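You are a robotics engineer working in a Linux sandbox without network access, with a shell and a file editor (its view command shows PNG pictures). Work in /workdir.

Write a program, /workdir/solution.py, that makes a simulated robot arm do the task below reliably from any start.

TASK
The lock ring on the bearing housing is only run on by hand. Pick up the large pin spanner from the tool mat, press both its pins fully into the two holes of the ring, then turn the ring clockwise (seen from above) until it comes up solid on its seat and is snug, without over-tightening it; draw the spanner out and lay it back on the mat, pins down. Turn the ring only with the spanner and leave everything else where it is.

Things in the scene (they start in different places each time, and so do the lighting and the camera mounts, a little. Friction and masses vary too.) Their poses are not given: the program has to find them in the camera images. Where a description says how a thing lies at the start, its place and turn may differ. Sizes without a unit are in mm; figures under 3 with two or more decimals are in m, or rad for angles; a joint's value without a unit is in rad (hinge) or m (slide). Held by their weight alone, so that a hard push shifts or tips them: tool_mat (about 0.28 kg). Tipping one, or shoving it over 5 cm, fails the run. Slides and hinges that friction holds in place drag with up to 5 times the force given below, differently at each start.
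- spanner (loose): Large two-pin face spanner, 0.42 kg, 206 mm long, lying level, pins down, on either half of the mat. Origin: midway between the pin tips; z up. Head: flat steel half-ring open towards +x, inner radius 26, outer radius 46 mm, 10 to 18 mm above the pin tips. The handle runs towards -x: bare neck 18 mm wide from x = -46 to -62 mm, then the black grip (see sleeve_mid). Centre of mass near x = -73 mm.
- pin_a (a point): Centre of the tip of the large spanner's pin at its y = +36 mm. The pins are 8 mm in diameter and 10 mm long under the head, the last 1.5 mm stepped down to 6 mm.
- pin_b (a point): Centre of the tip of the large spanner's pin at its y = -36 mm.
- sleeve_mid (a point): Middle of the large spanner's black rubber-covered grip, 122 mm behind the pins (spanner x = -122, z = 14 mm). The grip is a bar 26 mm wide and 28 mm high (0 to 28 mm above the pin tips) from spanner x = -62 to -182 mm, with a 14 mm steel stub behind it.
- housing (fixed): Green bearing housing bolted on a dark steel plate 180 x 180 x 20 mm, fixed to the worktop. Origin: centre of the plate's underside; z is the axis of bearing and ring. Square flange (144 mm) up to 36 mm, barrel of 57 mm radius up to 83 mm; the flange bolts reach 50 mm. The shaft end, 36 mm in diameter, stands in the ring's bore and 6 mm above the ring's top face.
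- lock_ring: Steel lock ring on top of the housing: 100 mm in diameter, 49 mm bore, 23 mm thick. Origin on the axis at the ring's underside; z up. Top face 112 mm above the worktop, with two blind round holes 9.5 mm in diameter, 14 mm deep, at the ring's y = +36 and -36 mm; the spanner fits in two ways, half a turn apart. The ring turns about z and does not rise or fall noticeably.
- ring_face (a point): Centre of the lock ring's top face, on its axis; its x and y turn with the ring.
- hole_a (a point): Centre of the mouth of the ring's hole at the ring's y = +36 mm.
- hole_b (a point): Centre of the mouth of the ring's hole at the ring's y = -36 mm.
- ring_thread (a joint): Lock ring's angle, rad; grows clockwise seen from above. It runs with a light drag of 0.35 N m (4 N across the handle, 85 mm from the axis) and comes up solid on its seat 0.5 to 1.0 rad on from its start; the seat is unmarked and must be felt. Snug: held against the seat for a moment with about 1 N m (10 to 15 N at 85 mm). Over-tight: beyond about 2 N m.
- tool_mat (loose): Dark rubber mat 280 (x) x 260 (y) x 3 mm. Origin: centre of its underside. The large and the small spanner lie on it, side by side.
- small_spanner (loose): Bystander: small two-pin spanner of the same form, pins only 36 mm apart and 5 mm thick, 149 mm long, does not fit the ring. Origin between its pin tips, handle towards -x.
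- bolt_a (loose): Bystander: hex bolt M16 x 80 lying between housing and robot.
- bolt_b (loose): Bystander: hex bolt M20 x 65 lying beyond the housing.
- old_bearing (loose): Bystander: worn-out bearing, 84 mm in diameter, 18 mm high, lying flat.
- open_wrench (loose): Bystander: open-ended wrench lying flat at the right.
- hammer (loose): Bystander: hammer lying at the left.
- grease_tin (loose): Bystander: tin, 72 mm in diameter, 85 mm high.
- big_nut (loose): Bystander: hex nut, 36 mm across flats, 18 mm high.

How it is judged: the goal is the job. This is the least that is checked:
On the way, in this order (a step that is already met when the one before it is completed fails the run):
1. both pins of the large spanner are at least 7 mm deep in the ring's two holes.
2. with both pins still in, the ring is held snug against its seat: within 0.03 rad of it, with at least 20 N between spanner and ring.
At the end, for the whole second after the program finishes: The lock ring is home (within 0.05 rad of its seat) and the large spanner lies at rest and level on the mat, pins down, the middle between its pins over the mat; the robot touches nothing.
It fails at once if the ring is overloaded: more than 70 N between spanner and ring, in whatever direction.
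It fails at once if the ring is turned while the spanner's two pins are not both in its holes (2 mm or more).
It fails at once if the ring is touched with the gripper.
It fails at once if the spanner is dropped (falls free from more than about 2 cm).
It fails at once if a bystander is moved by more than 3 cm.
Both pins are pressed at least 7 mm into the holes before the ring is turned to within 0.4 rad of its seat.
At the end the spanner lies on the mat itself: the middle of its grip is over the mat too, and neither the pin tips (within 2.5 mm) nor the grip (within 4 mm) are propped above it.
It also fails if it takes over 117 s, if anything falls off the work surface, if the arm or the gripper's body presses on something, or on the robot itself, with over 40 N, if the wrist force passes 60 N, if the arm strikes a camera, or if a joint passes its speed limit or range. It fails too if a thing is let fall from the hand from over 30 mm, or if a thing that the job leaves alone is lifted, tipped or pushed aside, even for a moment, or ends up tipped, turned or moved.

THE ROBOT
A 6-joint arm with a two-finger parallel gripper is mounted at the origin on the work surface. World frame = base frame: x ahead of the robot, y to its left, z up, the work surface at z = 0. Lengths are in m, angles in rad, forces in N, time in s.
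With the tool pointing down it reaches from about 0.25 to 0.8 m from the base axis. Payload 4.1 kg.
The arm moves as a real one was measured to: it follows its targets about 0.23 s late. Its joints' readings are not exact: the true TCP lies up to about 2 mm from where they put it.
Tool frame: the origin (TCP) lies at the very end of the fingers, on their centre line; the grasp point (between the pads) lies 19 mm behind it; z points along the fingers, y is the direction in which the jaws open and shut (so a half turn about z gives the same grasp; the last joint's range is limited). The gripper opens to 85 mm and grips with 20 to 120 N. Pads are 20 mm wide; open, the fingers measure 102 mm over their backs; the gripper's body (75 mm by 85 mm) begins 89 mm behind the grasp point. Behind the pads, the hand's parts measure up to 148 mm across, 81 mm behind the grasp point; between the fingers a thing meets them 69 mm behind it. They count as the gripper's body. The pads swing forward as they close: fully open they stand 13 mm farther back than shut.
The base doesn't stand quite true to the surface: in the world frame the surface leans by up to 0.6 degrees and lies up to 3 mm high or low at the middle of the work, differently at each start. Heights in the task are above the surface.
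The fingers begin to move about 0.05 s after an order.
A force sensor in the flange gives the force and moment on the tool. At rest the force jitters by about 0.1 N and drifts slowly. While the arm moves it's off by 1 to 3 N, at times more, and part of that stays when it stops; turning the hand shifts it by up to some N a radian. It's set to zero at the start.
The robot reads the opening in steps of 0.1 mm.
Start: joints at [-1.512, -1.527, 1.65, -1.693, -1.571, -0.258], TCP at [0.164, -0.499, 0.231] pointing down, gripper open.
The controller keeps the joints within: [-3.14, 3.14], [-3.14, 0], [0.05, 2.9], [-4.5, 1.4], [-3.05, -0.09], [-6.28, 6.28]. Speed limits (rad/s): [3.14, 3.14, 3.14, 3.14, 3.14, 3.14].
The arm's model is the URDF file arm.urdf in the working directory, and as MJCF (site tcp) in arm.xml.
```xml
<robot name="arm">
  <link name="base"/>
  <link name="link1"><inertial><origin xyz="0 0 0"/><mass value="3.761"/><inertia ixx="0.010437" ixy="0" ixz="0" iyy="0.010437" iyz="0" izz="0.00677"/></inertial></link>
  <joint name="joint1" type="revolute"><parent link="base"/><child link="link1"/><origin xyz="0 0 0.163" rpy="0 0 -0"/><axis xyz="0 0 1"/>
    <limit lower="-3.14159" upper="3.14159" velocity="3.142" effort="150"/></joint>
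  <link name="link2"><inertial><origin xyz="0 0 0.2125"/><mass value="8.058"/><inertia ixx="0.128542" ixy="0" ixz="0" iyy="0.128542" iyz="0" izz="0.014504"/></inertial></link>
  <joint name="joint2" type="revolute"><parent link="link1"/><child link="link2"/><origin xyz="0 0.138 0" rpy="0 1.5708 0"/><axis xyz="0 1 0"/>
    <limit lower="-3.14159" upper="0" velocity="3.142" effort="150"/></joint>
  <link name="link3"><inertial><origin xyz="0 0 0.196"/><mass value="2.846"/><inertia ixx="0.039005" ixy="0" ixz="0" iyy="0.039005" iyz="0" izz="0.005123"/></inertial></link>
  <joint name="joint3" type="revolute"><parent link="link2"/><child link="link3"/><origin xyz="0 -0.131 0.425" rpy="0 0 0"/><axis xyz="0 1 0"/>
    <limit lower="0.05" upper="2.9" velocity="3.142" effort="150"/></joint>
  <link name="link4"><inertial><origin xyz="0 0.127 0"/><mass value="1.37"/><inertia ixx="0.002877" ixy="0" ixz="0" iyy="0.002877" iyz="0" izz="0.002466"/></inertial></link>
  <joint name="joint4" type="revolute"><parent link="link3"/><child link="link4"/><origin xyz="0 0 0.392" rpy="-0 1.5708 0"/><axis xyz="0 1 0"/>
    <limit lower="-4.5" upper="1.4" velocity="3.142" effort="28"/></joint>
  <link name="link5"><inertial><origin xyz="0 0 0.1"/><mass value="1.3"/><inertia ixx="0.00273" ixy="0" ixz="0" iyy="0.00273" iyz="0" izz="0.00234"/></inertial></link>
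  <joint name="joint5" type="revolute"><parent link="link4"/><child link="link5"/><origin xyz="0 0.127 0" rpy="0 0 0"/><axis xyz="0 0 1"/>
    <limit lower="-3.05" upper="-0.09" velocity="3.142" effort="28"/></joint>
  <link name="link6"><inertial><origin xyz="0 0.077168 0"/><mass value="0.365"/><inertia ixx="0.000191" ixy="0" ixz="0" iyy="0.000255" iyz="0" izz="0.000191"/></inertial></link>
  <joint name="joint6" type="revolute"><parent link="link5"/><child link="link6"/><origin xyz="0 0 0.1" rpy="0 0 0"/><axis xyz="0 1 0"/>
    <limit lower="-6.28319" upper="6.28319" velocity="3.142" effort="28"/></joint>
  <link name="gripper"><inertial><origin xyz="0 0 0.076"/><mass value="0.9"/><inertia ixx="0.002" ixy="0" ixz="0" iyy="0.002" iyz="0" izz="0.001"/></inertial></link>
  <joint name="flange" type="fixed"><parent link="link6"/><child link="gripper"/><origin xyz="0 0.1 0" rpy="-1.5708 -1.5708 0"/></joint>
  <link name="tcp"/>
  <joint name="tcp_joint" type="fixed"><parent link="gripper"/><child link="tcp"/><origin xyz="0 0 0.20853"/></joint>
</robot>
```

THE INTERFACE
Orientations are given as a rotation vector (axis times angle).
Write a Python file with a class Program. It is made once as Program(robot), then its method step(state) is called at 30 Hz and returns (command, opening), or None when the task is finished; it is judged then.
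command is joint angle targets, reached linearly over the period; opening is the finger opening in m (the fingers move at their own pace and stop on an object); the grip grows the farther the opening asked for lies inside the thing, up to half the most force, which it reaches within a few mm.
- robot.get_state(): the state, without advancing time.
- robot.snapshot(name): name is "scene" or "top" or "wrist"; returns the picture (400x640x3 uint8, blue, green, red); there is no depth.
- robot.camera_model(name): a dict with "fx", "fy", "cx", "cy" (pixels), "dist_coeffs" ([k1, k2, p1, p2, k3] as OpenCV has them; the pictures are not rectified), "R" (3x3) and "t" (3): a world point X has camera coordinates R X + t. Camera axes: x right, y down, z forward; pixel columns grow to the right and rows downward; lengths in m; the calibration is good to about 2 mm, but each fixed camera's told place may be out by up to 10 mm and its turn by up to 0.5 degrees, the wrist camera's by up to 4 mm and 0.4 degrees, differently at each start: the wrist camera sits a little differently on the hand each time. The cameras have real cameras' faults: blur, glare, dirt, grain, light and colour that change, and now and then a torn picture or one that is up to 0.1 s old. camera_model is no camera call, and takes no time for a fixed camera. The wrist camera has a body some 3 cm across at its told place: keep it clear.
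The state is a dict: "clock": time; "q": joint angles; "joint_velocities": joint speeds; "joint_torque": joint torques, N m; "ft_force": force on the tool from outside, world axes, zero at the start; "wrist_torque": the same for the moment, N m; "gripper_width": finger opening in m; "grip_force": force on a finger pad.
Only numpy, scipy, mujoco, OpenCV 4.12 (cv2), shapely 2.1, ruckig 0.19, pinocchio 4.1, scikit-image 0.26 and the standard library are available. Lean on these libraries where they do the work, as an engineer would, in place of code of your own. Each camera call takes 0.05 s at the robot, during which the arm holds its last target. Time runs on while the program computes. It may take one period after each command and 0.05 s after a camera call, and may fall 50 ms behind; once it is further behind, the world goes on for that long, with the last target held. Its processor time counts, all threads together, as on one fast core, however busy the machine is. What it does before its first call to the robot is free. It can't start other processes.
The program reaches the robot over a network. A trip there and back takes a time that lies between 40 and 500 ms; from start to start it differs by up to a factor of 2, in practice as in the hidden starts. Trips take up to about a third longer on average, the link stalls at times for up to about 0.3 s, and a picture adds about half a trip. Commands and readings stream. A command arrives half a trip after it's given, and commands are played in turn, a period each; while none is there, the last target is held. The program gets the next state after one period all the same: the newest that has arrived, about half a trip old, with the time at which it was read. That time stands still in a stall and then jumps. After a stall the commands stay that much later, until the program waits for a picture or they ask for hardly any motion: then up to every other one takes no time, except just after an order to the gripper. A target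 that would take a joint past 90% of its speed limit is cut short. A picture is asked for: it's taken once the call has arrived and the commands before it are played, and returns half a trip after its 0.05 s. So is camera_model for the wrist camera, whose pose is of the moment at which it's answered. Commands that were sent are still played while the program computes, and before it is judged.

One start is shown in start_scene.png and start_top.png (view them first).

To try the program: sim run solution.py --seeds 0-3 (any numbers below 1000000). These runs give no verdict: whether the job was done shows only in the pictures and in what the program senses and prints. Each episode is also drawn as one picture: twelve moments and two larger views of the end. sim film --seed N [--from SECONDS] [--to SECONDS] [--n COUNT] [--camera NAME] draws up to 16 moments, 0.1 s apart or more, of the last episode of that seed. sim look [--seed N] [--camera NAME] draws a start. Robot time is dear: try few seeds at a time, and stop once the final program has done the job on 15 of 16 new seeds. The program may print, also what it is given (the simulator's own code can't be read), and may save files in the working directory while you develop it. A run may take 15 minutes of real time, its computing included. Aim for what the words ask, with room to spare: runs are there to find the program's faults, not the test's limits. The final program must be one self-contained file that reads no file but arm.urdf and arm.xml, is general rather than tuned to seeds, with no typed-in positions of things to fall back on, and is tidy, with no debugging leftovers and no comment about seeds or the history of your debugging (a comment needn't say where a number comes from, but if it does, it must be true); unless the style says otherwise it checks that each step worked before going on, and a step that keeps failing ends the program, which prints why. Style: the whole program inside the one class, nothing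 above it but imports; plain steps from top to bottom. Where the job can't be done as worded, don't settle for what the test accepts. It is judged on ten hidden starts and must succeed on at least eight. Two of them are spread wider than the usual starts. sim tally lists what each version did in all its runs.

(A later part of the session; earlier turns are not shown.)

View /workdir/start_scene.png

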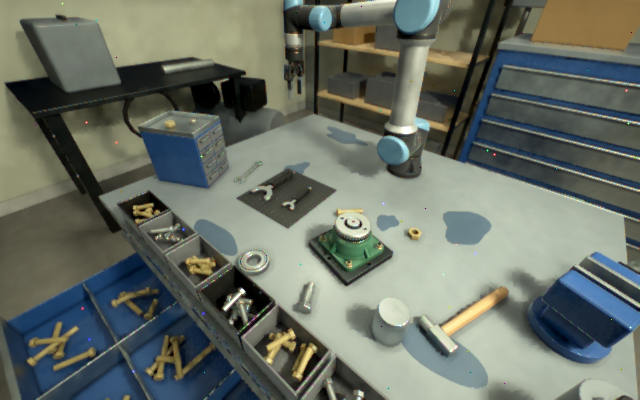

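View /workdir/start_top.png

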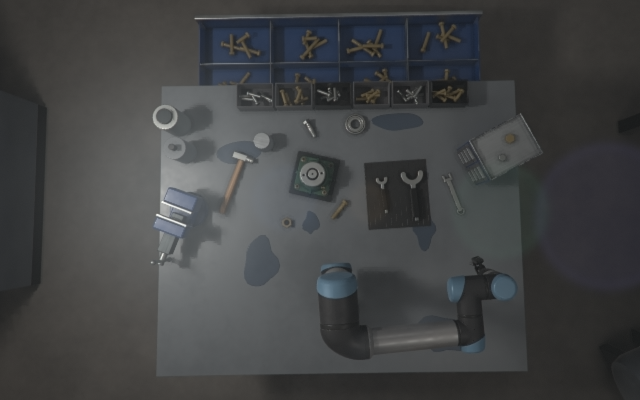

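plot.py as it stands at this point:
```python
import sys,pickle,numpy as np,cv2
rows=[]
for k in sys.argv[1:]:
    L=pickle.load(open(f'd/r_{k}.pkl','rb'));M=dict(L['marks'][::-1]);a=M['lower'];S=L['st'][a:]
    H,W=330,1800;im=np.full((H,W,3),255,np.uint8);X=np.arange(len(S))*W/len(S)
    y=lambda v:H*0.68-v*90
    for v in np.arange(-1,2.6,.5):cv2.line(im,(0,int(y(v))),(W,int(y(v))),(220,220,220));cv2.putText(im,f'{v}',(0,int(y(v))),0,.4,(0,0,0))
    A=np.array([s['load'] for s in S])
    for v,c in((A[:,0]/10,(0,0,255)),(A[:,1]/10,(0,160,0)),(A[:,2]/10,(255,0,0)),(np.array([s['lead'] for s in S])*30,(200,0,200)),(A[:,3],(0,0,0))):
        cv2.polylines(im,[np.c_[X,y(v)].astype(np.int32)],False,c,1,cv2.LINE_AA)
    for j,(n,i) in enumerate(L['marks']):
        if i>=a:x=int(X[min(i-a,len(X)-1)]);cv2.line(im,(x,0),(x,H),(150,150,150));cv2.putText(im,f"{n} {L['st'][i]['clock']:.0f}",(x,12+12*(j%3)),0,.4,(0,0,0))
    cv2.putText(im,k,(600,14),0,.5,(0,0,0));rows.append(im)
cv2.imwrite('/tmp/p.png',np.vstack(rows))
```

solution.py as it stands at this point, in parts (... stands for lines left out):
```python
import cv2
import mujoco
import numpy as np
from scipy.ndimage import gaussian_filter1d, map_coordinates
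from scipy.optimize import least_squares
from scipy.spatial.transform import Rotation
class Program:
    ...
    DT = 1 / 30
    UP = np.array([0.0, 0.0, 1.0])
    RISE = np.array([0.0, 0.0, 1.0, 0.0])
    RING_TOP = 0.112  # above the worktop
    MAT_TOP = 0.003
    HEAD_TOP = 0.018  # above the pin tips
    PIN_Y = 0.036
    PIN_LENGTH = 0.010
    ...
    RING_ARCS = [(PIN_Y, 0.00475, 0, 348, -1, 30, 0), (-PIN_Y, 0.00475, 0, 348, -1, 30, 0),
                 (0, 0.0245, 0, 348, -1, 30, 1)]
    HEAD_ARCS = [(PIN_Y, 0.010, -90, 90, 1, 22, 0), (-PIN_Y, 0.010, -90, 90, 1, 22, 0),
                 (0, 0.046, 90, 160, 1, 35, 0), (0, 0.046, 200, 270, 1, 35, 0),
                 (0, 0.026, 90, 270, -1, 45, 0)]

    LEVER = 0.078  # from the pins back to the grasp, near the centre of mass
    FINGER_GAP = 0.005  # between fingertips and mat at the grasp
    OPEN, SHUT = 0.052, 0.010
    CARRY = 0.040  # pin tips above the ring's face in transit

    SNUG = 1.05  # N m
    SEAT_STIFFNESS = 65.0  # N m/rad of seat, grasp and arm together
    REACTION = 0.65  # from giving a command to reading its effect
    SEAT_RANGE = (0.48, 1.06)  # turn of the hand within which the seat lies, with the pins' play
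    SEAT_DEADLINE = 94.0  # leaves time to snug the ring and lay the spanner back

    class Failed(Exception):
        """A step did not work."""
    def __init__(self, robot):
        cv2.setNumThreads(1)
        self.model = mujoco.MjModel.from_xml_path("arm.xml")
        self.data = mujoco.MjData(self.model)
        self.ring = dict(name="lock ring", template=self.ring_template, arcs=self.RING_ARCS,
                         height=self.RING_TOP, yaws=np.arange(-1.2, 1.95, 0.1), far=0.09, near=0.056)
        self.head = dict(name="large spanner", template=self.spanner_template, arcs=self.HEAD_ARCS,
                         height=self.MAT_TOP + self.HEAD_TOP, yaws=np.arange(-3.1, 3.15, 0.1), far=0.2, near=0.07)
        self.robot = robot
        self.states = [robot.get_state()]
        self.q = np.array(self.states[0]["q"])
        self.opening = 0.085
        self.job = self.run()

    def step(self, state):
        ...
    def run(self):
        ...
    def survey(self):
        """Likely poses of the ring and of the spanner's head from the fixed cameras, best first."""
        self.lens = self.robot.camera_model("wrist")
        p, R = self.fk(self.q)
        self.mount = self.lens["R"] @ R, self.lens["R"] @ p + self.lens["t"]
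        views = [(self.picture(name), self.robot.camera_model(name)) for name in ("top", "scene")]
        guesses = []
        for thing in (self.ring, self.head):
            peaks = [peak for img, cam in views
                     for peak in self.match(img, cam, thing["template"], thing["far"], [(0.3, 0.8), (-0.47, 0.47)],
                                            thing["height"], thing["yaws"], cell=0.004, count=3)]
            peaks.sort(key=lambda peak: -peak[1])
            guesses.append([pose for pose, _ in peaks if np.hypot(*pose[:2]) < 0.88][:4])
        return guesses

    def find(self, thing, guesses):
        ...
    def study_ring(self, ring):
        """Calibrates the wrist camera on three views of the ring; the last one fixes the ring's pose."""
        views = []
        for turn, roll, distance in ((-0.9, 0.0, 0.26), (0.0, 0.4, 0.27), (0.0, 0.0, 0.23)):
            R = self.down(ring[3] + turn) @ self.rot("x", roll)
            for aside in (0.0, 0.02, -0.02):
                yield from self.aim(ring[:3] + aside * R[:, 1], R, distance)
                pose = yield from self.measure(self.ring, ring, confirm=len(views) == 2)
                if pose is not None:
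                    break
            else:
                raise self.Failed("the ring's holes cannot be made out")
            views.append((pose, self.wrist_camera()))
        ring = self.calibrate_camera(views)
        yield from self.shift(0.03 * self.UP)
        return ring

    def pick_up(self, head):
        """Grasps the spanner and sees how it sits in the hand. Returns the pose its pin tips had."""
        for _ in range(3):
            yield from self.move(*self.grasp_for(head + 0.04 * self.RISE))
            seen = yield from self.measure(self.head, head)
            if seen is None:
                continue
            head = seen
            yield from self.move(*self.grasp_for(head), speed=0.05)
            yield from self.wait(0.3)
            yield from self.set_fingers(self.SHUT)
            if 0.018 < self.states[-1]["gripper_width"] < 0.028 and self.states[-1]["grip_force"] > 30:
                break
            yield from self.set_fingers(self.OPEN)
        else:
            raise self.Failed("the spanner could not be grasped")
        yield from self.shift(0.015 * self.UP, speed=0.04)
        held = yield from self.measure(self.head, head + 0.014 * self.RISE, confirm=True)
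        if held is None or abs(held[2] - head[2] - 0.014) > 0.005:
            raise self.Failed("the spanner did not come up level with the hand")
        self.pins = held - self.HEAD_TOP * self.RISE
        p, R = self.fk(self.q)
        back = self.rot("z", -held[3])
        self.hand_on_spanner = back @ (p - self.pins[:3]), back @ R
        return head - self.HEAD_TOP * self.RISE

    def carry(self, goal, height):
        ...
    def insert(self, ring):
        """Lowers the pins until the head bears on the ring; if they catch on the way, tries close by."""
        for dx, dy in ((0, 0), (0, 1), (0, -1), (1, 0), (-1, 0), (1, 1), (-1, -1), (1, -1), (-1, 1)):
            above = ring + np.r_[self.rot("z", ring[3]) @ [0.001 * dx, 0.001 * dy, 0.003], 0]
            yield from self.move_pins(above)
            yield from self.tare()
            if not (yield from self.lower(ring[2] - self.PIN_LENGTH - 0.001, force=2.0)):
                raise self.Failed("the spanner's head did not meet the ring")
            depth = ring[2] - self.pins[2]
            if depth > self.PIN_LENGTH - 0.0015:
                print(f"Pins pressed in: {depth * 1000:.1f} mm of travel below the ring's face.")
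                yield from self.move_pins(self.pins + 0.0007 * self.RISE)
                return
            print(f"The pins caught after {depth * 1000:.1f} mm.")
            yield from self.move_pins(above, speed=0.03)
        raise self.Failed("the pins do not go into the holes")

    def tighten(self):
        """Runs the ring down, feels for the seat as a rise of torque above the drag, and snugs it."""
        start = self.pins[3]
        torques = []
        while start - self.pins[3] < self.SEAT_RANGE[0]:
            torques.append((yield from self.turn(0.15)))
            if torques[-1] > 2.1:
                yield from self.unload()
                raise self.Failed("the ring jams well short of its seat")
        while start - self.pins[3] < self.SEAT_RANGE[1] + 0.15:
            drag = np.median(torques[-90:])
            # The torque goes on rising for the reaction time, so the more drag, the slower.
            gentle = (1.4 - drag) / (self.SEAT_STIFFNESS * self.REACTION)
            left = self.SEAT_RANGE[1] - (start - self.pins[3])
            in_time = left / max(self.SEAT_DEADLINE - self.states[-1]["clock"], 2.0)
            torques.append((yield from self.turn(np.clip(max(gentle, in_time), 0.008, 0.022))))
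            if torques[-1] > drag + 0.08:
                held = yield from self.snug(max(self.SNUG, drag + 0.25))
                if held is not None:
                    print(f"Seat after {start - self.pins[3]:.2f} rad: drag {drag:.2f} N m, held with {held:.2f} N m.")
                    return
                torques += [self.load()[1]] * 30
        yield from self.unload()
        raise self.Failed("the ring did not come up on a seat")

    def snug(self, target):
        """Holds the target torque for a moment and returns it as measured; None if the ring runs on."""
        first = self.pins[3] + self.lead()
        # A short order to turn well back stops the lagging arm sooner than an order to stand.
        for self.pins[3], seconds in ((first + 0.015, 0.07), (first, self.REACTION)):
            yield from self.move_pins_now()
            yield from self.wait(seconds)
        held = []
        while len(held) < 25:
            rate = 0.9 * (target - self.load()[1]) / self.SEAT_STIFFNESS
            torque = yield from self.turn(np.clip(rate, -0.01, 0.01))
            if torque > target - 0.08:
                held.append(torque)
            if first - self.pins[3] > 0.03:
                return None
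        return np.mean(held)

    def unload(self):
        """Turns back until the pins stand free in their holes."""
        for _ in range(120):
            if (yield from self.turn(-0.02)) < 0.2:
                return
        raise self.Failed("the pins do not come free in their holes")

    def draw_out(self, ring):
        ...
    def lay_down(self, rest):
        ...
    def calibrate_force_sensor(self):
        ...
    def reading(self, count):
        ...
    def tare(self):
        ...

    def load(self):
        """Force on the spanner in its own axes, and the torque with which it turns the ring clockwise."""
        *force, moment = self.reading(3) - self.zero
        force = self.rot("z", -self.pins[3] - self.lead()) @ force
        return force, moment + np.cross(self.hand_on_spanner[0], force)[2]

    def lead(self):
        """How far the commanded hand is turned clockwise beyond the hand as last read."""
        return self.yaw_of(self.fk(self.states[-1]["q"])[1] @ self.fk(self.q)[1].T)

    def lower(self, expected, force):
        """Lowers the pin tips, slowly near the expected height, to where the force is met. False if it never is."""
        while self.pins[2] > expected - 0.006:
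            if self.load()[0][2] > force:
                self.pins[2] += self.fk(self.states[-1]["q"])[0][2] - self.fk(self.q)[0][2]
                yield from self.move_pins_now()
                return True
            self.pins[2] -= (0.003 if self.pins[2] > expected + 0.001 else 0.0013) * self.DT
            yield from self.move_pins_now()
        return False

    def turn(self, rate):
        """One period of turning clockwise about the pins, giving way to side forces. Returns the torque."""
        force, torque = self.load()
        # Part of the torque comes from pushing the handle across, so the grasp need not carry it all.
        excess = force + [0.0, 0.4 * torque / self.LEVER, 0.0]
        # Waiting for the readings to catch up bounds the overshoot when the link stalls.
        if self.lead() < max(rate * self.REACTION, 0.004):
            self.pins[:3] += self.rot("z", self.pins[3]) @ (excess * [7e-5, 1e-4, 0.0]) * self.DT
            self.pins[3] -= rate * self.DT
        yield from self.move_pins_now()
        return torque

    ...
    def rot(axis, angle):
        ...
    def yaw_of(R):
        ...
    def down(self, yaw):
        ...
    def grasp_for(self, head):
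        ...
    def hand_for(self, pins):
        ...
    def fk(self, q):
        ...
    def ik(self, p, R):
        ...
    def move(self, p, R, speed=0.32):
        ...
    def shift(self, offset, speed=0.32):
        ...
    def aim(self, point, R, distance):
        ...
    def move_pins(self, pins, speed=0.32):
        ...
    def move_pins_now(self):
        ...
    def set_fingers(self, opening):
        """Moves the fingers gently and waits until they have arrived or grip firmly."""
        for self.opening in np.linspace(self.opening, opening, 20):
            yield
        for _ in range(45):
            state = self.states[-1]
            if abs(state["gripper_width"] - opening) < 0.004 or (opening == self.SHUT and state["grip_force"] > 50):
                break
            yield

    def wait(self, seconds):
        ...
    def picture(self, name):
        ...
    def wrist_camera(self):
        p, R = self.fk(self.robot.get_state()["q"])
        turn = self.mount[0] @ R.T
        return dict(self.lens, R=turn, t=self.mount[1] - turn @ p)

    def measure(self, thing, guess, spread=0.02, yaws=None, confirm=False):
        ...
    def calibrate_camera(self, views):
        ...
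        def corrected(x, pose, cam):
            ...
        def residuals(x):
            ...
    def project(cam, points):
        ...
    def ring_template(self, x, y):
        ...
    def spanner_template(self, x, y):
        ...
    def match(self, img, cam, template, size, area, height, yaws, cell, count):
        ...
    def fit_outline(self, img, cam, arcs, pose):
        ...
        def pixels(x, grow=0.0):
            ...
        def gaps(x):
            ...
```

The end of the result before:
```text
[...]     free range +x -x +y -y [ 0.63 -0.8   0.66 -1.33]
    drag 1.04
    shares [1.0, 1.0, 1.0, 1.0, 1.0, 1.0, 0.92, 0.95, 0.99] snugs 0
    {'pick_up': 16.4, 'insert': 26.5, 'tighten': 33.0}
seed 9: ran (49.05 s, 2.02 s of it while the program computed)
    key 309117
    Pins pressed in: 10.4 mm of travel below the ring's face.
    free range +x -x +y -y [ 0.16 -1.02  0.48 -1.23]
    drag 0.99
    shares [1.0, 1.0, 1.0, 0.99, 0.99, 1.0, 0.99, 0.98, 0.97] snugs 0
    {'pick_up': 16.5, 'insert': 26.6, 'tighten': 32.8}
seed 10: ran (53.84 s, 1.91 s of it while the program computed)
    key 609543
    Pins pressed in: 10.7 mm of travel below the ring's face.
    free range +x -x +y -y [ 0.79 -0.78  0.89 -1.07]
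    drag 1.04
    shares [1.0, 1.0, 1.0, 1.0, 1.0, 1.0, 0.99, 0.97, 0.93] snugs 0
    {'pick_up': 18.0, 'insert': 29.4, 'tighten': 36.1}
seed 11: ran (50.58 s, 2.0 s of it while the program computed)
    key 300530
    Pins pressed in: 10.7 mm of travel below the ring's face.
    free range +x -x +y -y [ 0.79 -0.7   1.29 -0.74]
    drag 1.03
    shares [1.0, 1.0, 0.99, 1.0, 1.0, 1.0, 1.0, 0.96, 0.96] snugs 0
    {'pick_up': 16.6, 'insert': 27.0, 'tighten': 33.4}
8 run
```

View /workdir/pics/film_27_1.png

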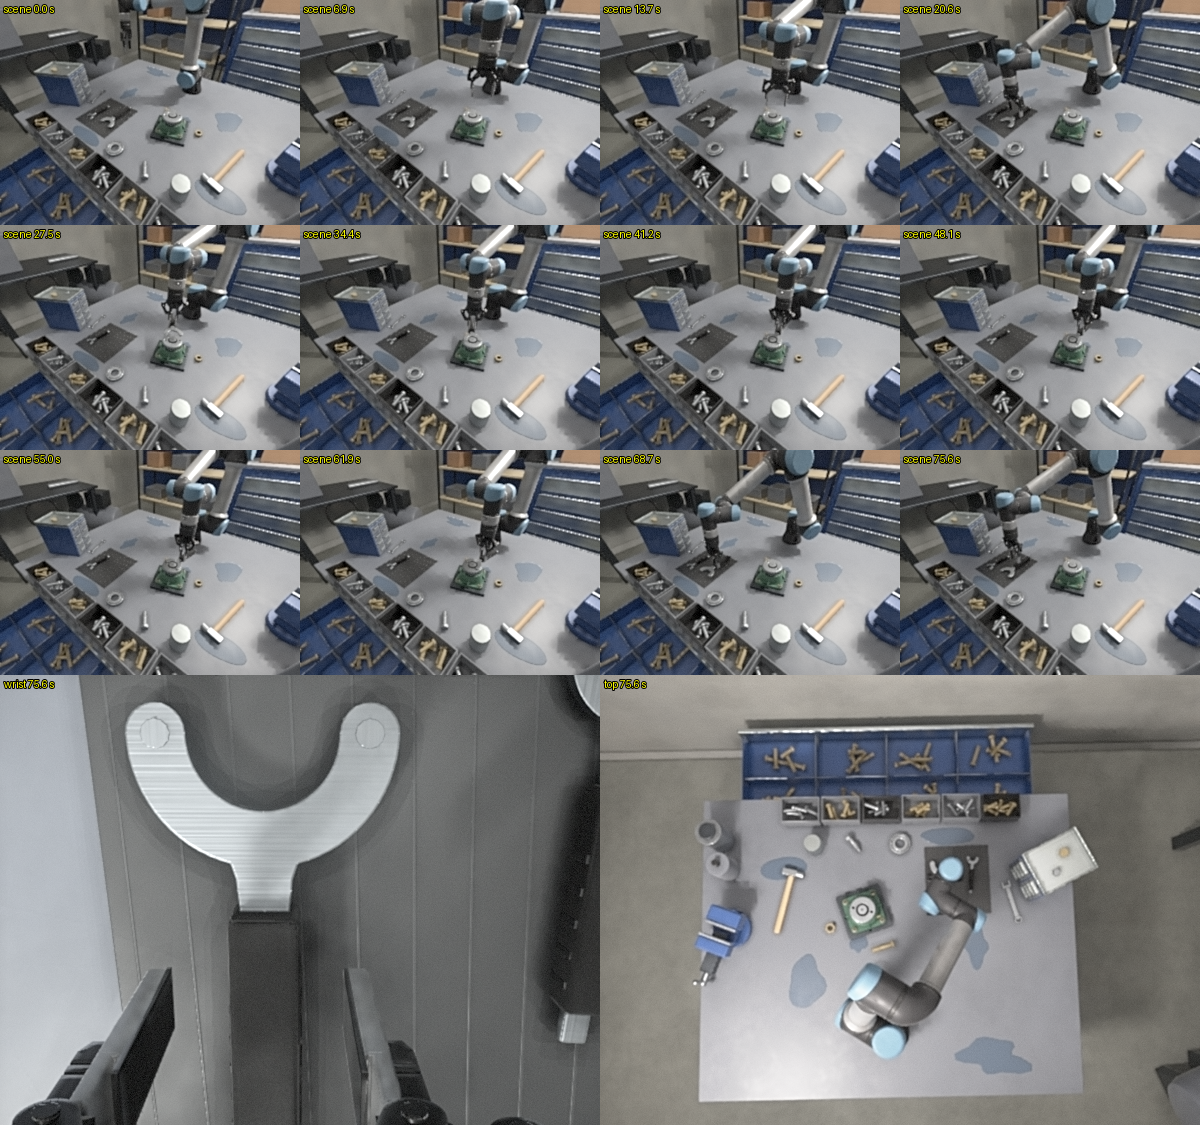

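```bash
cd /workdir; python - <<'E'
s=open('solution.py').read()
def rep(a,b):
    global s
    assert s.count(a)>=1,a
    s=s.replace(a,b)
rep('''        """Calibrates the wrist camera on three views of the ring; the last one fixes the ring's pose."""
        views = []
        for turn, roll, distance in ((-0.9, 0.0, 0.26), (0.0, 0.4, 0.27), (0.0, 0.0, 0.23)):''',
'''        """Calibrates the wrist camera on three views of the ring and returns the ring's pose.

        The last view shows the holes where the held pins will later show, so that camera errors cancel.
        """
        views = []
        for turn, roll, behind, distance in ((-0.9, 0, 0, 0.26), (0, 0.4, 0, 0.27), (0, 0, 0.045, 0.21)):''')
rep("ring[:3] + aside * R[:, 1]","ring[:3] + R @ [-behind, aside, 0]")
rep("[0.001 * dx, 0.001 * dy, 0.003]","[0.0008 * dx, 0.0008 * dy, 0.003]")
open('solution.py','w').write(s)
E
cat solution.py wrap.txt probe2.txt > probe2.py; for s in 5 8-9 11; do sim run probe2.py --seeds $s | grep -v -e drawn -e printed -e peaks -e Gave; done
cat > probe3.txt <<'E'

_Q = Program
class Program(_Q):
    def insert(self, ring):
        yield from super().insert(ring+np.r_[self.rot('z',ring[3])@[0.0012,0.0002,0],0])
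E
cat solution.py wrap.txt probe3.txt > probe3.py; sim run probe3.py --seeds 6-7; python plot.py 658677 456226
```

View /tmp/p.png

```text
seed 5: ran (50.38 s, 1.89 s of it while the program computed)
    key 420150
    Pins pressed in: 11.4 mm of travel below the ring's face.
    free range +x -x +y -y [ 0.79 -0.87  1.03 -1.  ]
    drag 1.06
    shares [0.99, 1.0, 1.0, 0.97, 0.97, 1.0, 1.0, 0.97, 0.97] snugs 0
    {'pick_up': 16.4, 'insert': 26.2, 'tighten': 33.1}
1 run
seed 8: ran (50.8 s, 1.94 s of it while the program computed)
    key 795611
    Pins pressed in: 10.9 mm of travel below the ring's face.
    free range +x -x +y -y [ 0.91 -0.76  1.08 -0.87]
    drag 1.01
    shares [1.0, 1.0, 1.0, 0.97, 0.97, 1.0, 0.88, 0.96, 0.99] snugs 0
    {'pick_up': 16.5, 'insert': 26.5, 'tighten': 33.2}
seed 9: ran (50.33 s, 2.04 s of it while the program computed)
    key 309117
    Pins pressed in: 10.8 mm of travel below the ring's face.
    free range +x -x +y -y [ 0.75 -0.78  1.14 -0.87]
    drag 0.99
    shares [1.0, 1.0, 1.0, 0.97, 0.97, 1.0, 0.98, 0.94, 0.95] snugs 0
    {'pick_up': 16.5, 'insert': 26.6, 'tighten': 33.1}
2 run
seed 11: ran (50.88 s, 1.99 s of it while the program computed)
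    key 300530
    Pins pressed in: 11.3 mm of travel below the ring's face.
    free range +x -x +y -y [ 0.9  -0.51  1.56 -0.43]
    drag 1.05
    shares [1.0, 1.0, 0.99, 0.94, 0.96, 1.0, 0.99, 0.96, 0.97] snugs 0
    {'pick_up': 16.7, 'insert': 27.1, 'tighten': 34.0}
1 run
seed 6: ran (77.84 s, 1.96 s of it while the program computed)
  peaks (forces smoothed over 0.04 s; joint_speed as a share of its limit): {'wrist_N': 8.93, 'joint_speed': 0.46}
  printed:
    key 658677
    The pins caught after 3.0 mm.
    The pins caught after 2.9 mm.
    The pins caught after 2.8 mm.
    The pins caught after 2.6 mm.
    Pins pressed in: 11.2 mm of travel below the ring's face.
    Seat after 0.55 rad: drag 0.88 N m, held with 1.10 N m.
    Done: the ring is snug and the spanner is back on the mat.
    shares [1.0, 0.99, 0.99, 0.96, 0.96, 1.0, 0.97, 0.9, 0.91, 0.99] snugs 1
    {'pick_up': 17.7, 'insert': 28.3, 'tighten': 50.6, 'snug': 59.7, 'draw_out': 62.2, 'lay_down': 69.1}
    peak Fxyz,T: insert [4.32 0.98 6.95 0.08] turn [5.15 8.   6.96 1.46] out [0.78 0.73 0.62 0.08] lay [ 2.56  1.18 10.65  0.16]
seed 7: ran (99.58 s, 2.12 s of it while the program computed)
  peaks (forces smoothed over 0.04 s; joint_speed as a share of its limit): {'wrist_N': 9.2, 'joint_speed': 0.51}
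  printed:
    key 456226
    The pins caught after 2.9 mm.
    The pins caught after 2.9 mm.
    The pins caught after 2.9 mm.
    The pins caught after 1.8 mm.
    Pins pressed in: 11.2 mm of travel below the ring's face.
    Seat after 0.89 rad: drag 0.98 N m, held with 1.21 N m.
    Done: the ring is snug and the spanner is back on the mat.
    shares [0.97, 0.98, 1.0, 0.94, 0.93, 0.99, 0.96, 0.97, 0.93, 0.99] snugs 1
    {'pick_up': 16.8, 'insert': 27.0, 'tighten': 48.3, 'snug': 82.2, 'draw_out': 84.6, 'lay_down': 91.7}
    peak Fxyz,T: insert [3.35 0.86 4.81 0.06] turn [4.91 8.93 5.49 1.56] out [1.02 1.09 0.86 0.09] lay [2.06 1.13 8.18 0.13]
seed 6 drawn, picture: /workdir/pics/film_41_6.png
seed 7 drawn, picture: /workdir/pics/film_41_7.png
2 run
```

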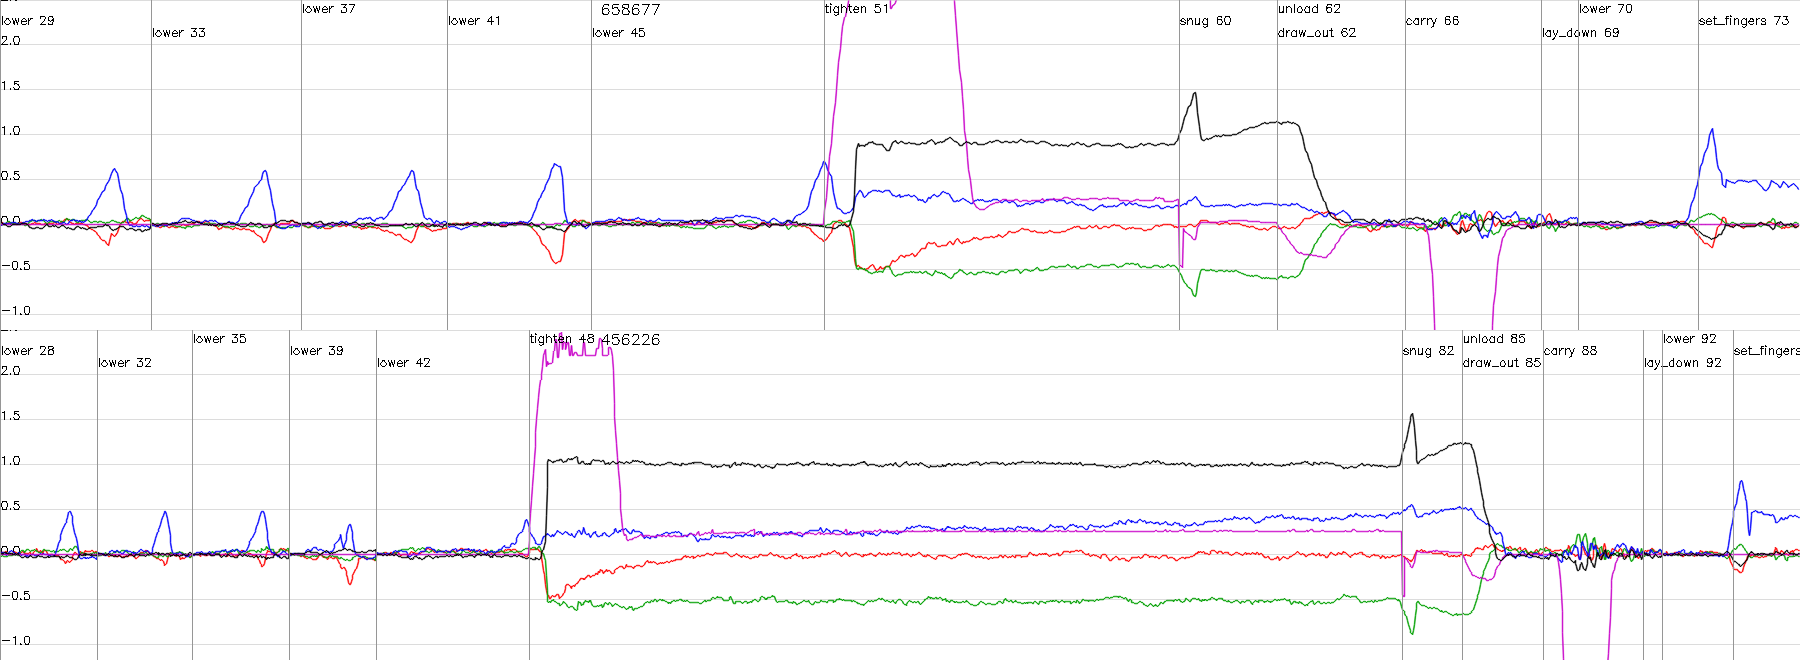

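```bash
cd /workdir; python - <<'E'
import pickle,numpy as np,mujoco
np.set_printoptions(precision=2,suppress=True,linewidth=200,floatmode='fixed',sign=' ')
m=mujoco.MjModel.from_xml_path('arm.xml');D=mujoco.MjData(m)
def fk(q):
    D.qpos[:]=q;mujoco.mj_kinematics(m,D);return D.site_xpos[0].copy(),D.site_xmat[0].reshape(3,3)@np.diag([1,-1,-1])
def e(S):
    o=[]
    for s in S:
        p,R=fk(s['q']);pc,Rc=fk(s['qc']);o.append(Rc.T@(p+R@[.078,0,-.005]-pc-Rc@[.078,0,-.005])*1e3)
    return np.mean(o,0)
for k,c in [(420150,(.04,-.01)),(795611,(-.07,-.1)),(309117,(.01,-.13)),(300530,(-.2,-.57))]:
    L=pickle.load(open(f'd/r_{k}.pkl','rb'));M=dict(L['marks'][::-1]);S=L['st']
    a=e([dict(s,qc=S[M['carry']-1]['qc']) for s in S[M['carry']+1:M['carry']+4]]);b=e([dict(s,qc=S[M['lower']-1]['qc']) for s in S[M['lower']:M['lower']+4]])
    print(k,'sag at mat',a,'at ring',b,'diff',b-a,'pin offset found',c, 'head fits',[(f[0]*1e3) for f in L['fits'][-2:]])
E
```

```text
420150 sag at mat [-0.33  0.08 -0.42] at ring [-0.28  0.03 -0.38] diff [ 0.05 -0.05  0.04] pin offset found (0.04, -0.01) head fits [array([ 601.80,  -76.25,   33.86, -168.89]), array([ 601.84,  -76.29,   33.96, -168.77])]
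795611 sag at mat [-0.32  0.07 -0.45] at ring [-0.27  0.08 -0.35] diff [ 0.05  0.01  0.11] pin offset found (-0.07, -0.1) head fits [array([ 627.70, -130.62,   34.98, -226.47]), array([ 627.70, -130.63,   34.95, -226.76])]
309117 sag at mat [-0.34  0.11 -0.47] at ring [-0.31  0.07 -0.45] diff [ 0.03 -0.04  0.01] pin offset found (0.01, -0.13) head fits [array([ 574.38, -225.08,   35.41, -297.14]), array([ 574.35, -225.11,   35.35, -296.60])]
300530 sag at mat [-0.20  0.25 -0.38] at ring [-0.30 -0.05 -0.35] diff [-0.10 -0.30  0.03] pin offset found (-0.2, -0.57) head fits [array([ 533.96, -219.83,   31.47,  174.36]), array([ 533.98, -219.81,   31.46,  174.89])]
```

```bash
cd /workdir; python - <<'E'
s=open('solution.py').read()
def rep(a,b):
    global s
    assert s.count(a)==1,a
    s=s.replace(a,b)
rep('''        p, R = self.fk(self.q)
        back = self.rot("z", -held[3])''','''        p, R = self.fk(self.robot.get_state()["q"])
        back = self.rot("z", -held[3])''')
rep('''            if not (yield from self.lower(ring[2] - self.PIN_LENGTH - 0.001, force=2.0)):''','''            self.pins[:3] -= self.offset()  # the arm sags under the spanner
            if not (yield from self.lower(ring[2] - self.PIN_LENGTH - 0.0005, force=2.0)):''')
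rep('''self.pins[2] += self.fk(self.states[-1]["q"])[0][2] - self.fk(self.q)[0][2]''','''self.pins[2] += self.offset()[2]''')
rep("depth > self.PIN_LENGTH - 0.0015","depth > self.PIN_LENGTH - 0.002")
rep("self.pins + 0.0007 * self.RISE","self.pins + 0.0008 * self.RISE")
rep('''    def lead(self):''','''    def offset(self):
        """Where the hand was last read, from where it is commanded."""
        return self.fk(self.states[-1]["q"])[0] - self.fk(self.q)[0]

    def lead(self):''')
a=s.index('    def tighten(self):');b=s.index('    def unload(self):')
s=s[:a]+'''    def tighten(self):
        """Runs the ring down, feels for the seat as a rise of torque above the drag, and snugs it."""
        start = self.pins[3]
        while start - self.pins[3] < self.SEAT_RANGE[0] and self.load()[1] < self.OVER_TIGHT:
            yield from self.turn(0.15)
        while start - self.pins[3] < self.SEAT_RANGE[1] + 0.15 and self.load()[1] < self.OVER_TIGHT:
            drag = np.median(self.torques[-90:])
            # The torque goes on rising for the reaction time, so the more drag, the slower.
            gentle = (1.4 - drag) / (self.SEAT_STIFFNESS * self.REACTION)
            left = self.SEAT_RANGE[1] - (start - self.pins[3])
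            in_time = left / max(self.SEAT_DEADLINE - self.states[-1]["clock"], 2.0)
            torque = yield from self.turn(np.clip(max(gentle, in_time), 0.008, 0.022))
            if torque > drag + 0.09:
                held = yield from self.snug(drag)
                if held is not None:
                    print(f"Seat after {start - self.pins[3]:.2f} rad: drag {drag:.2f} N m, "
                          f"held with {held:.2f} N m, peak {max(self.torques):.2f} N m.")
                    return
        yield from self.unload()
        raise self.Failed(f"no seat was felt in {start - self.pins[3]:.2f} rad, with up to {max(self.torques):.2f} N m")

    def snug(self, drag):
        """Holds the ring against its seat for a moment and returns the torque; None if the ring runs on."""
        target = max(self.SNUG, drag + 0.25)
        met = self.pins[3] + self.lead()
        # A short order to turn well back brakes the lagging arm.
        for back, seconds in ((0.015, 0.1), (0.0, self.REACTION)):
            self.pins[3] = met + back
            for _ in range(round(seconds / self.DT)):
                yield from self.turn(0.0)
        held = []
        while len(held) < 25:
            rate = 0.9 * (target - self.load()[1]) / self.SEAT_STIFFNESS
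            torque = yield from self.turn(np.clip(rate, -0.01, 0.01))
            if torque > target - 0.08:
                held.append(torque)
            if met - self.pins[3] > 0.004 + 2 * (target - drag) / self.SEAT_STIFFNESS:
                return None
        return np.mean(held)

'''+s[b:]
rep("    SNUG = 1.05  # N m\n","    SNUG, OVER_TIGHT = 1.05, 2.0  # N m\n")
rep("        self.opening = 0.085\n","        self.opening = 0.085\n        self.torques = []\n")
rep('''        force, torque = self.load()
''','''        force, torque = self.load()
        self.torques.append(torque)
''')
rep('''        for self.opening in np.linspace(self.opening, opening, 20):
            yield''','''        for width in np.linspace(self.opening, opening, 20):
            self.opening = width
            yield''')
open('solution.py','w').write(s)
E
sim run solution.py --seeds 100-107 | grep -v printed
```

```text
seed 100: ran (61.63 s, 2.0 s of it while the program computed)
  peaks (forces smoothed over 0.04 s; joint_speed as a share of its limit): {'wrist_N': 8.66, 'joint_speed': 0.59}
    Pins pressed in: 10.8 mm of travel below the ring's face.
    Seat after 0.55 rad: drag 1.05 N m, held with 1.28 N m, peak 1.40 N m.
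    Done: the ring is snug and the spanner is back on the mat.
seed 101: ran (95.47 s, 1.99 s of it while the program computed)
  peaks (forces smoothed over 0.04 s; joint_speed as a share of its limit): {'wrist_N': 10.65, 'joint_speed': 0.52}
    Pins pressed in: 10.5 mm of travel below the ring's face.
    Seat after 0.90 rad: drag 1.01 N m, held with 1.24 N m, peak 1.41 N m.
    Done: the ring is snug and the spanner is back on the mat.
seed 102: ran (66.77 s, 1.96 s of it while the program computed)
  peaks (forces smoothed over 0.04 s; joint_speed as a share of its limit): {'wrist_N': 9.72, 'joint_speed': 0.56}
    Pins pressed in: 10.9 mm of travel below the ring's face.
    Seat after 0.70 rad: drag 0.36 N m, held with 1.07 N m, peak 1.16 N m.
    Done: the ring is snug and the spanner is back on the mat.
seed 103: ran (64.53 s, 1.89 s of it while the program computed)
  peaks (forces smoothed over 0.04 s; joint_speed as a share of its limit): {'wrist_N': 8.95, 'joint_speed': 0.5}
    Pins pressed in: 10.9 mm of travel below the ring's face.
    Seat after 0.61 rad: drag 0.67 N m, held with 1.02 N m, peak 1.50 N m.
    Done: the ring is snug and the spanner is back on the mat.
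seed 104: ran (80.58 s, 1.86 s of it while the program computed)
  peaks (forces smoothed over 0.04 s; joint_speed as a share of its limit): {'wrist_N': 9.54, 'joint_speed': 0.59}
    Pins pressed in: 10.7 mm of travel below the ring's face.
    Seat after 0.86 rad: drag 0.79 N m, held with 1.04 N m, peak 1.34 N m.
    Done: the ring is snug and the spanner is back on the mat.
seed 105: ran (93.24 s, 1.91 s of it while the program computed)
  peaks (forces smoothed over 0.04 s; joint_speed as a share of its limit): {'wrist_N': 8.47, 'joint_speed': 0.48}
    Pins pressed in: 10.9 mm of travel below the ring's face.
    Seat after 0.84 rad: drag 0.96 N m, held with 1.20 N m, peak 1.44 N m.
    Done: the ring is snug and the spanner is back on the mat.
seed 106: ran (63.04 s, 1.91 s of it while the program computed)
  peaks (forces smoothed over 0.04 s; joint_speed as a share of its limit): {'wrist_N': 11.26, 'joint_speed': 0.54}
    Pins pressed in: 10.5 mm of travel below the ring's face.
    Seat after 0.56 rad: drag 0.73 N m, held with 1.02 N m, peak 1.38 N m.
    Done: the ring is snug and the spanner is back on the mat.
seed 107: ran (84.17 s, 1.88 s of it while the program computed)
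  peaks (forces smoothed over 0.04 s; joint_speed as a share of its limit): {'wrist_N': 11.77, 'joint_speed': 0.43}
    Pins pressed in: 10.5 mm of travel below the ring's face.
    Seat after 0.79 rad: drag 0.95 N m, held with 1.17 N m, peak 1.38 N m.
    Done: the ring is snug and the spanner is back on the mat.
seed 100 drawn, picture: /workdir/pics/film_49_100.png
seed 101 drawn, picture: /workdir/pics/film_49_101.png
seed 102 drawn, picture: /workdir/pics/film_49_102.png
seed 103 drawn, picture: /workdir/pics/film_49_103.png
seed 104 drawn, picture: /workdir/pics/film_49_104.png
seed 105 drawn, picture: /workdir/pics/film_49_105.png
seed 106 drawn, picture: /workdir/pics/film_49_106.png
seed 107 drawn, picture: /workdir/pics/film_49_107.png
8 run
```

```bash
cd /workdir; sim run solution.py --seeds 108-115 | grep -v -e printed -e drawn; python - <<'E'
import cv2,glob,numpy as np
ims=[cv2.imread(sorted(glob.glob(f'pics/film_*_{s}.png'))[-1]) for s in range(100,116)]
t=[cv2.resize(np.hstack([cv2.resize(i[:225,:300],(600,450)),cv2.resize(i[450:675,900:],(600,450)),i[675:,:600]]),None,fx=.5,fy=.5,interpolation=cv2.INTER_AREA) for i in ims]
cv2.imwrite('/tmp/m.png',np.vstack([np.hstack(t[i:i+2]) for i in range(0,16,2)]))
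E
```

View /tmp/m.png

```text
seed 108: ran (87.83 s, 1.88 s of it while the program computed)
  peaks (forces smoothed over 0.04 s; joint_speed as a share of its limit): {'wrist_N': 7.67, 'joint_speed': 0.48}
    Pins pressed in: 11.0 mm of travel below the ring's face.
    Seat after 0.92 rad: drag 0.84 N m, held with 1.05 N m, peak 1.36 N m.
    Done: the ring is snug and the spanner is back on the mat.
seed 109: ran (83.53 s, 1.91 s of it while the program computed)
  peaks (forces smoothed over 0.04 s; joint_speed as a share of its limit): {'wrist_N': 8.78, 'joint_speed': 0.47}
    Pins pressed in: 10.8 mm of travel below the ring's face.
    Seat after 0.74 rad: drag 1.04 N m, held with 1.28 N m, peak 1.54 N m.
    Done: the ring is snug and the spanner is back on the mat.
seed 110: ran (77.11 s, 1.92 s of it while the program computed)
  peaks (forces smoothed over 0.04 s; joint_speed as a share of its limit): {'wrist_N': 8.78, 'joint_speed': 0.44}
    Pins pressed in: 10.9 mm of travel below the ring's face.
    Seat after 0.92 rad: drag 0.50 N m, held with 1.04 N m, peak 1.31 N m.
    Done: the ring is snug and the spanner is back on the mat.
seed 111: ran (74.5 s, 1.9 s of it while the program computed)
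  peaks (forces smoothed over 0.04 s; joint_speed as a share of its limit): {'wrist_N': 11.92, 'joint_speed': 0.47}
    Pins pressed in: 10.7 mm of travel below the ring's face.
    Seat after 0.66 rad: drag 1.05 N m, held with 1.28 N m, peak 1.52 N m.
    Done: the ring is snug and the spanner is back on the mat.
seed 112: ran (107.32 s, 2.04 s of it while the program computed)
  peaks (forces smoothed over 0.04 s; joint_speed as a share of its limit): {'wrist_N': 9.38, 'joint_speed': 0.57}
    Pins pressed in: 10.7 mm of travel below the ring's face.
    Seat after 1.00 rad: drag 1.08 N m, held with 1.34 N m, peak 1.53 N m.
    Done: the ring is snug and the spanner is back on the mat.
seed 113: ran (71.74 s, 1.94 s of it while the program computed)
  peaks (forces smoothed over 0.04 s; joint_speed as a share of its limit): {'wrist_N': 9.29, 'joint_speed': 0.46}
    Pins pressed in: 10.9 mm of travel below the ring's face.
    Seat after 0.81 rad: drag 0.55 N m, held with 1.04 N m, peak 1.31 N m.
    Done: the ring is snug and the spanner is back on the mat.
seed 114: ran (77.28 s, 1.92 s of it while the program computed)
  peaks (forces smoothed over 0.04 s; joint_speed as a share of its limit): {'wrist_N': 8.6, 'joint_speed': 0.45}
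    Pins pressed in: 10.6 mm of travel below the ring's face.
    Seat after 0.73 rad: drag 0.88 N m, held with 1.09 N m, peak 1.45 N m.
    Done: the ring is snug and the spanner is back on the mat.
seed 115: ran (85.25 s, 1.95 s of it while the program computed)
  peaks (forces smoothed over 0.04 s; joint_speed as a share of its limit): {'wrist_N': 10.9, 'joint_speed': 0.43}
    Pins pressed in: 10.7 mm of travel below the ring's face.
    Seat after 1.04 rad: drag 0.59 N m, held with 1.03 N m, peak 1.36 N m.
    Done: the ring is snug and the spanner is back on the mat.
8 run
```

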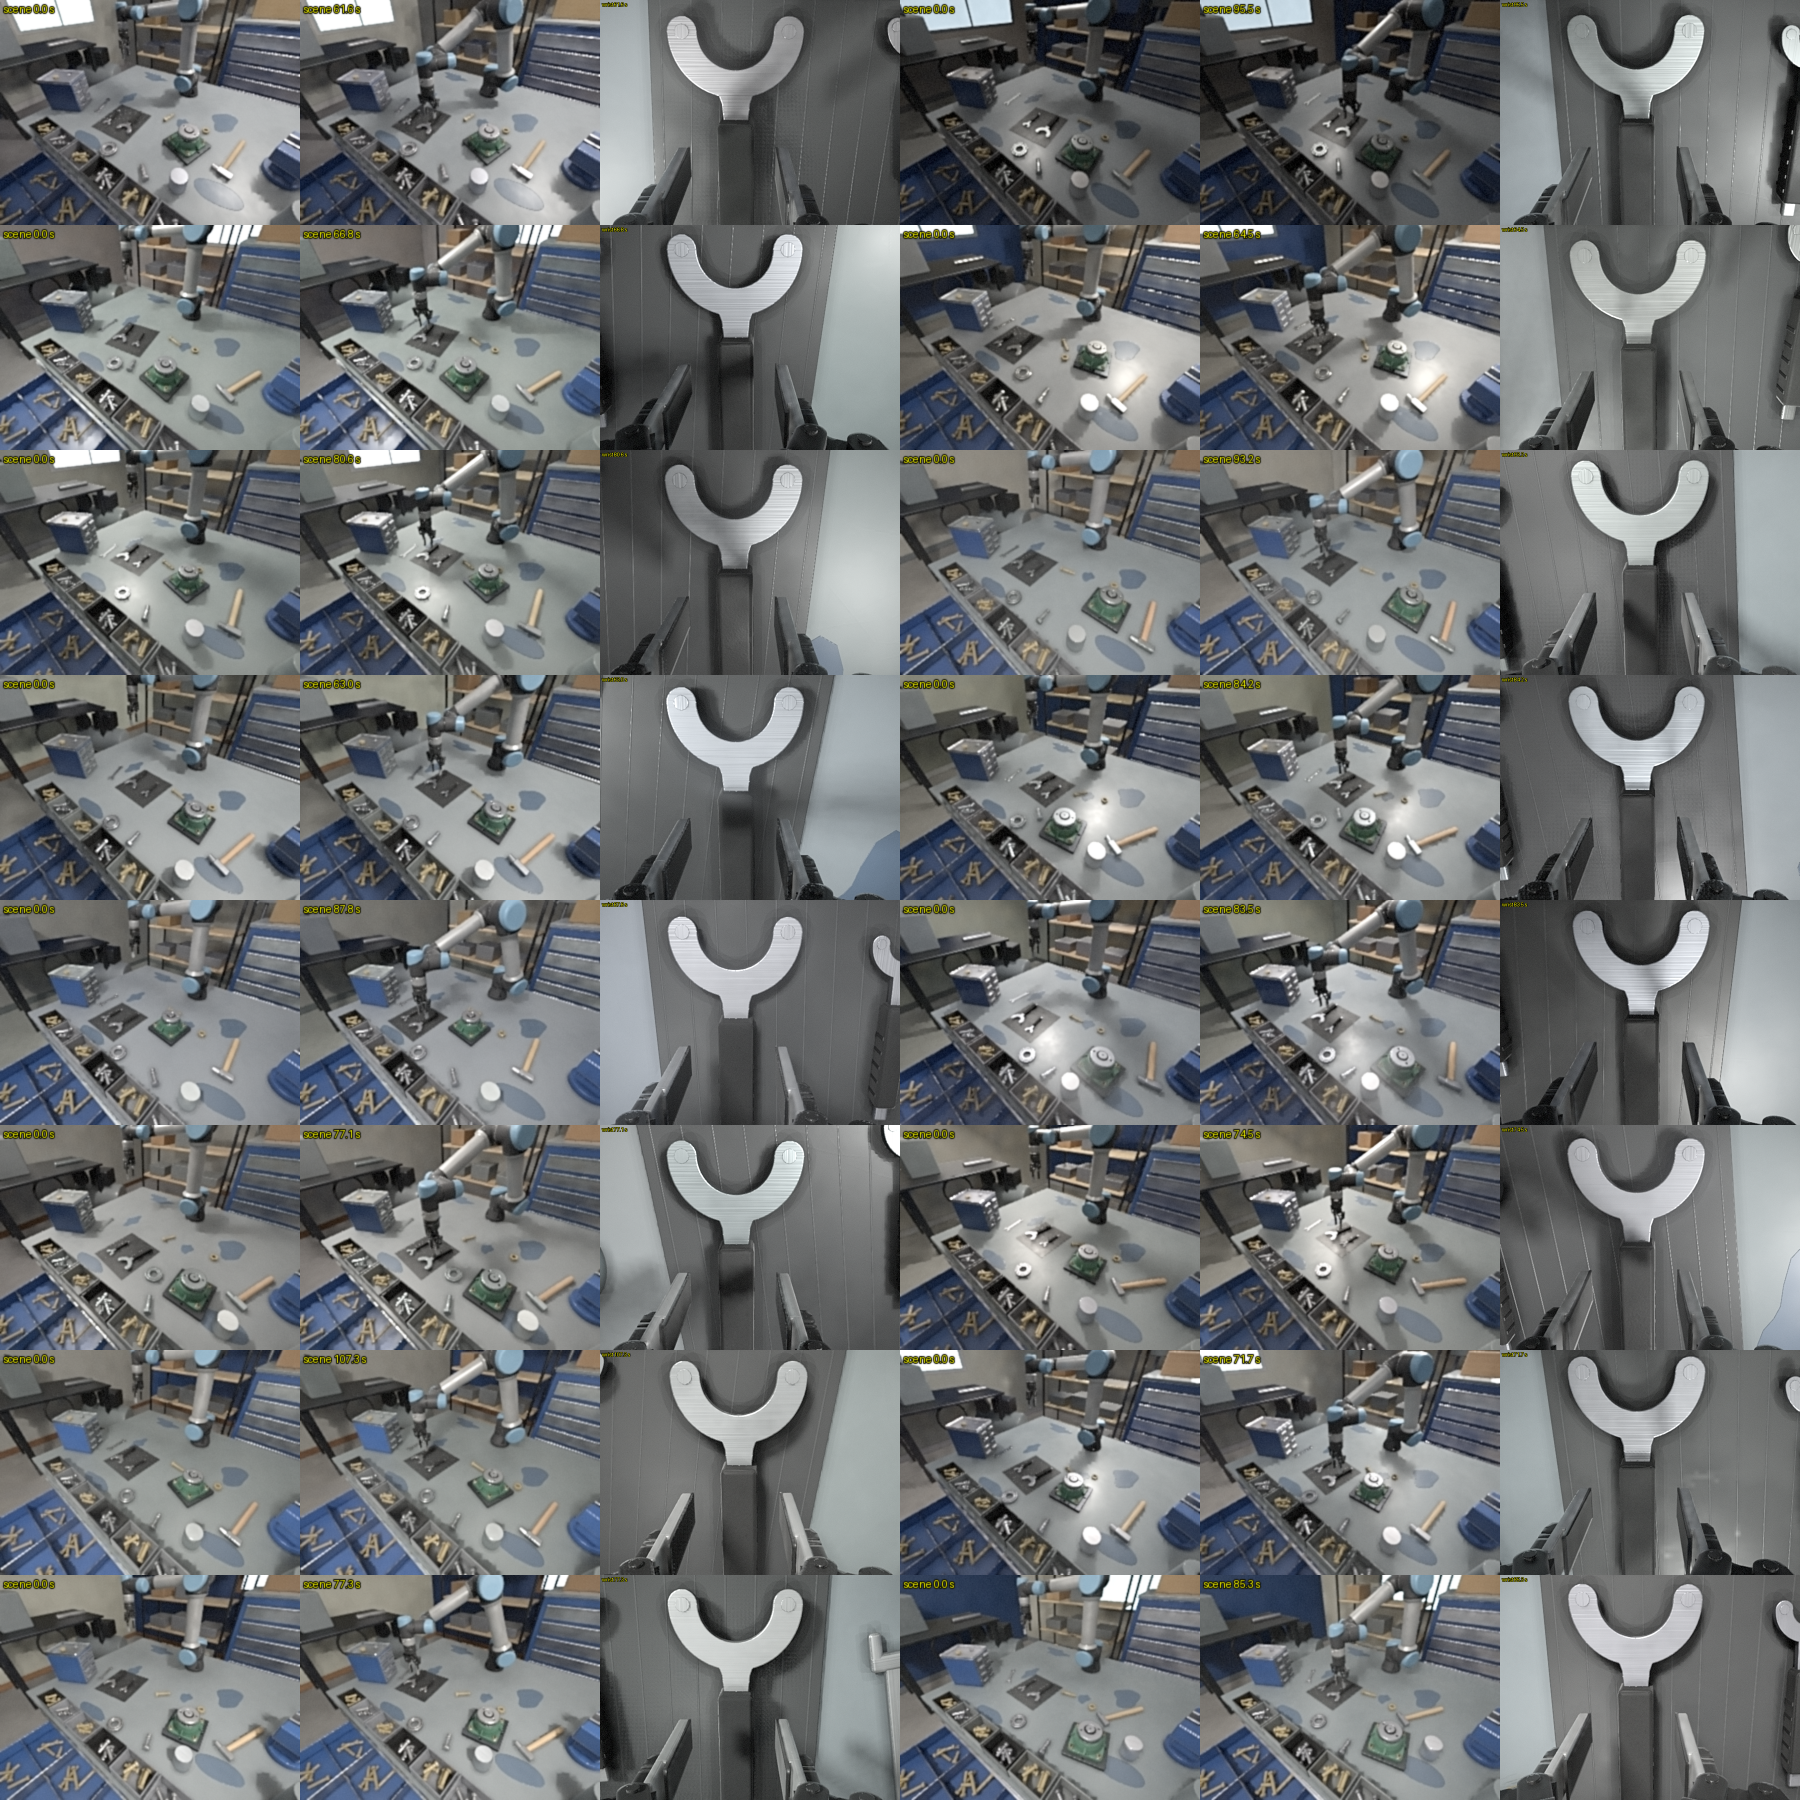

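```bash
cd /workdir; sim tally; rm -rf d __pycache__ base.py dev.py ims.py plot.py show.py probe?.py probe?.txt wrap.txt; ls; grep -n -i -e seed -e pickle -e 'open(' -e debug solution.py; wc -l solution.py
```

```text
version 1, probe0.py: 12 runs, on seeds 0-11; peak wrist force 0 N, highest fall 0 mm, largest shift of a thing to be left alone 0 mm
version 2, probe1.py: 8 runs, on seeds 0-3,8-11; peak wrist force 2 N, highest fall 0 mm, largest shift of a thing to be left alone 0 mm
version 3, dev.py: 3 runs, on seeds 0-2; peak wrist force 60 N, highest fall 0 mm, largest shift of a thing to be left alone 8 mm
version 4, dev.py: 4 runs, on seeds 0-3; peak wrist force 21 N, highest fall 0 mm, largest shift of a thing to be left alone 1 mm
version 5, probe2.py: 8 runs, on seeds 4-11; peak wrist force 11 N, highest fall 0 mm, largest shift of a thing to be left alone 1 mm
version 6, probe2.py: 4 runs, on seeds 5,8-9,11; peak wrist force 11 N, highest fall 0 mm, largest shift of a thing to be left alone 1 mm
version 7, probe3.py: 2 runs, on seeds 6-7; peak wrist force 9 N, highest fall 0 mm, largest shift of a thing to be left alone 1 mm
version 8, solution.py as it stands: 16 runs, on seeds 100-115; peak wrist force 12 N, highest fall 0 mm, largest shift of a thing to be left alone 1 mm
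arm.urdf
arm.xml
pics
solution.py
start_scene.png
start_top.png
530 solution.py
```

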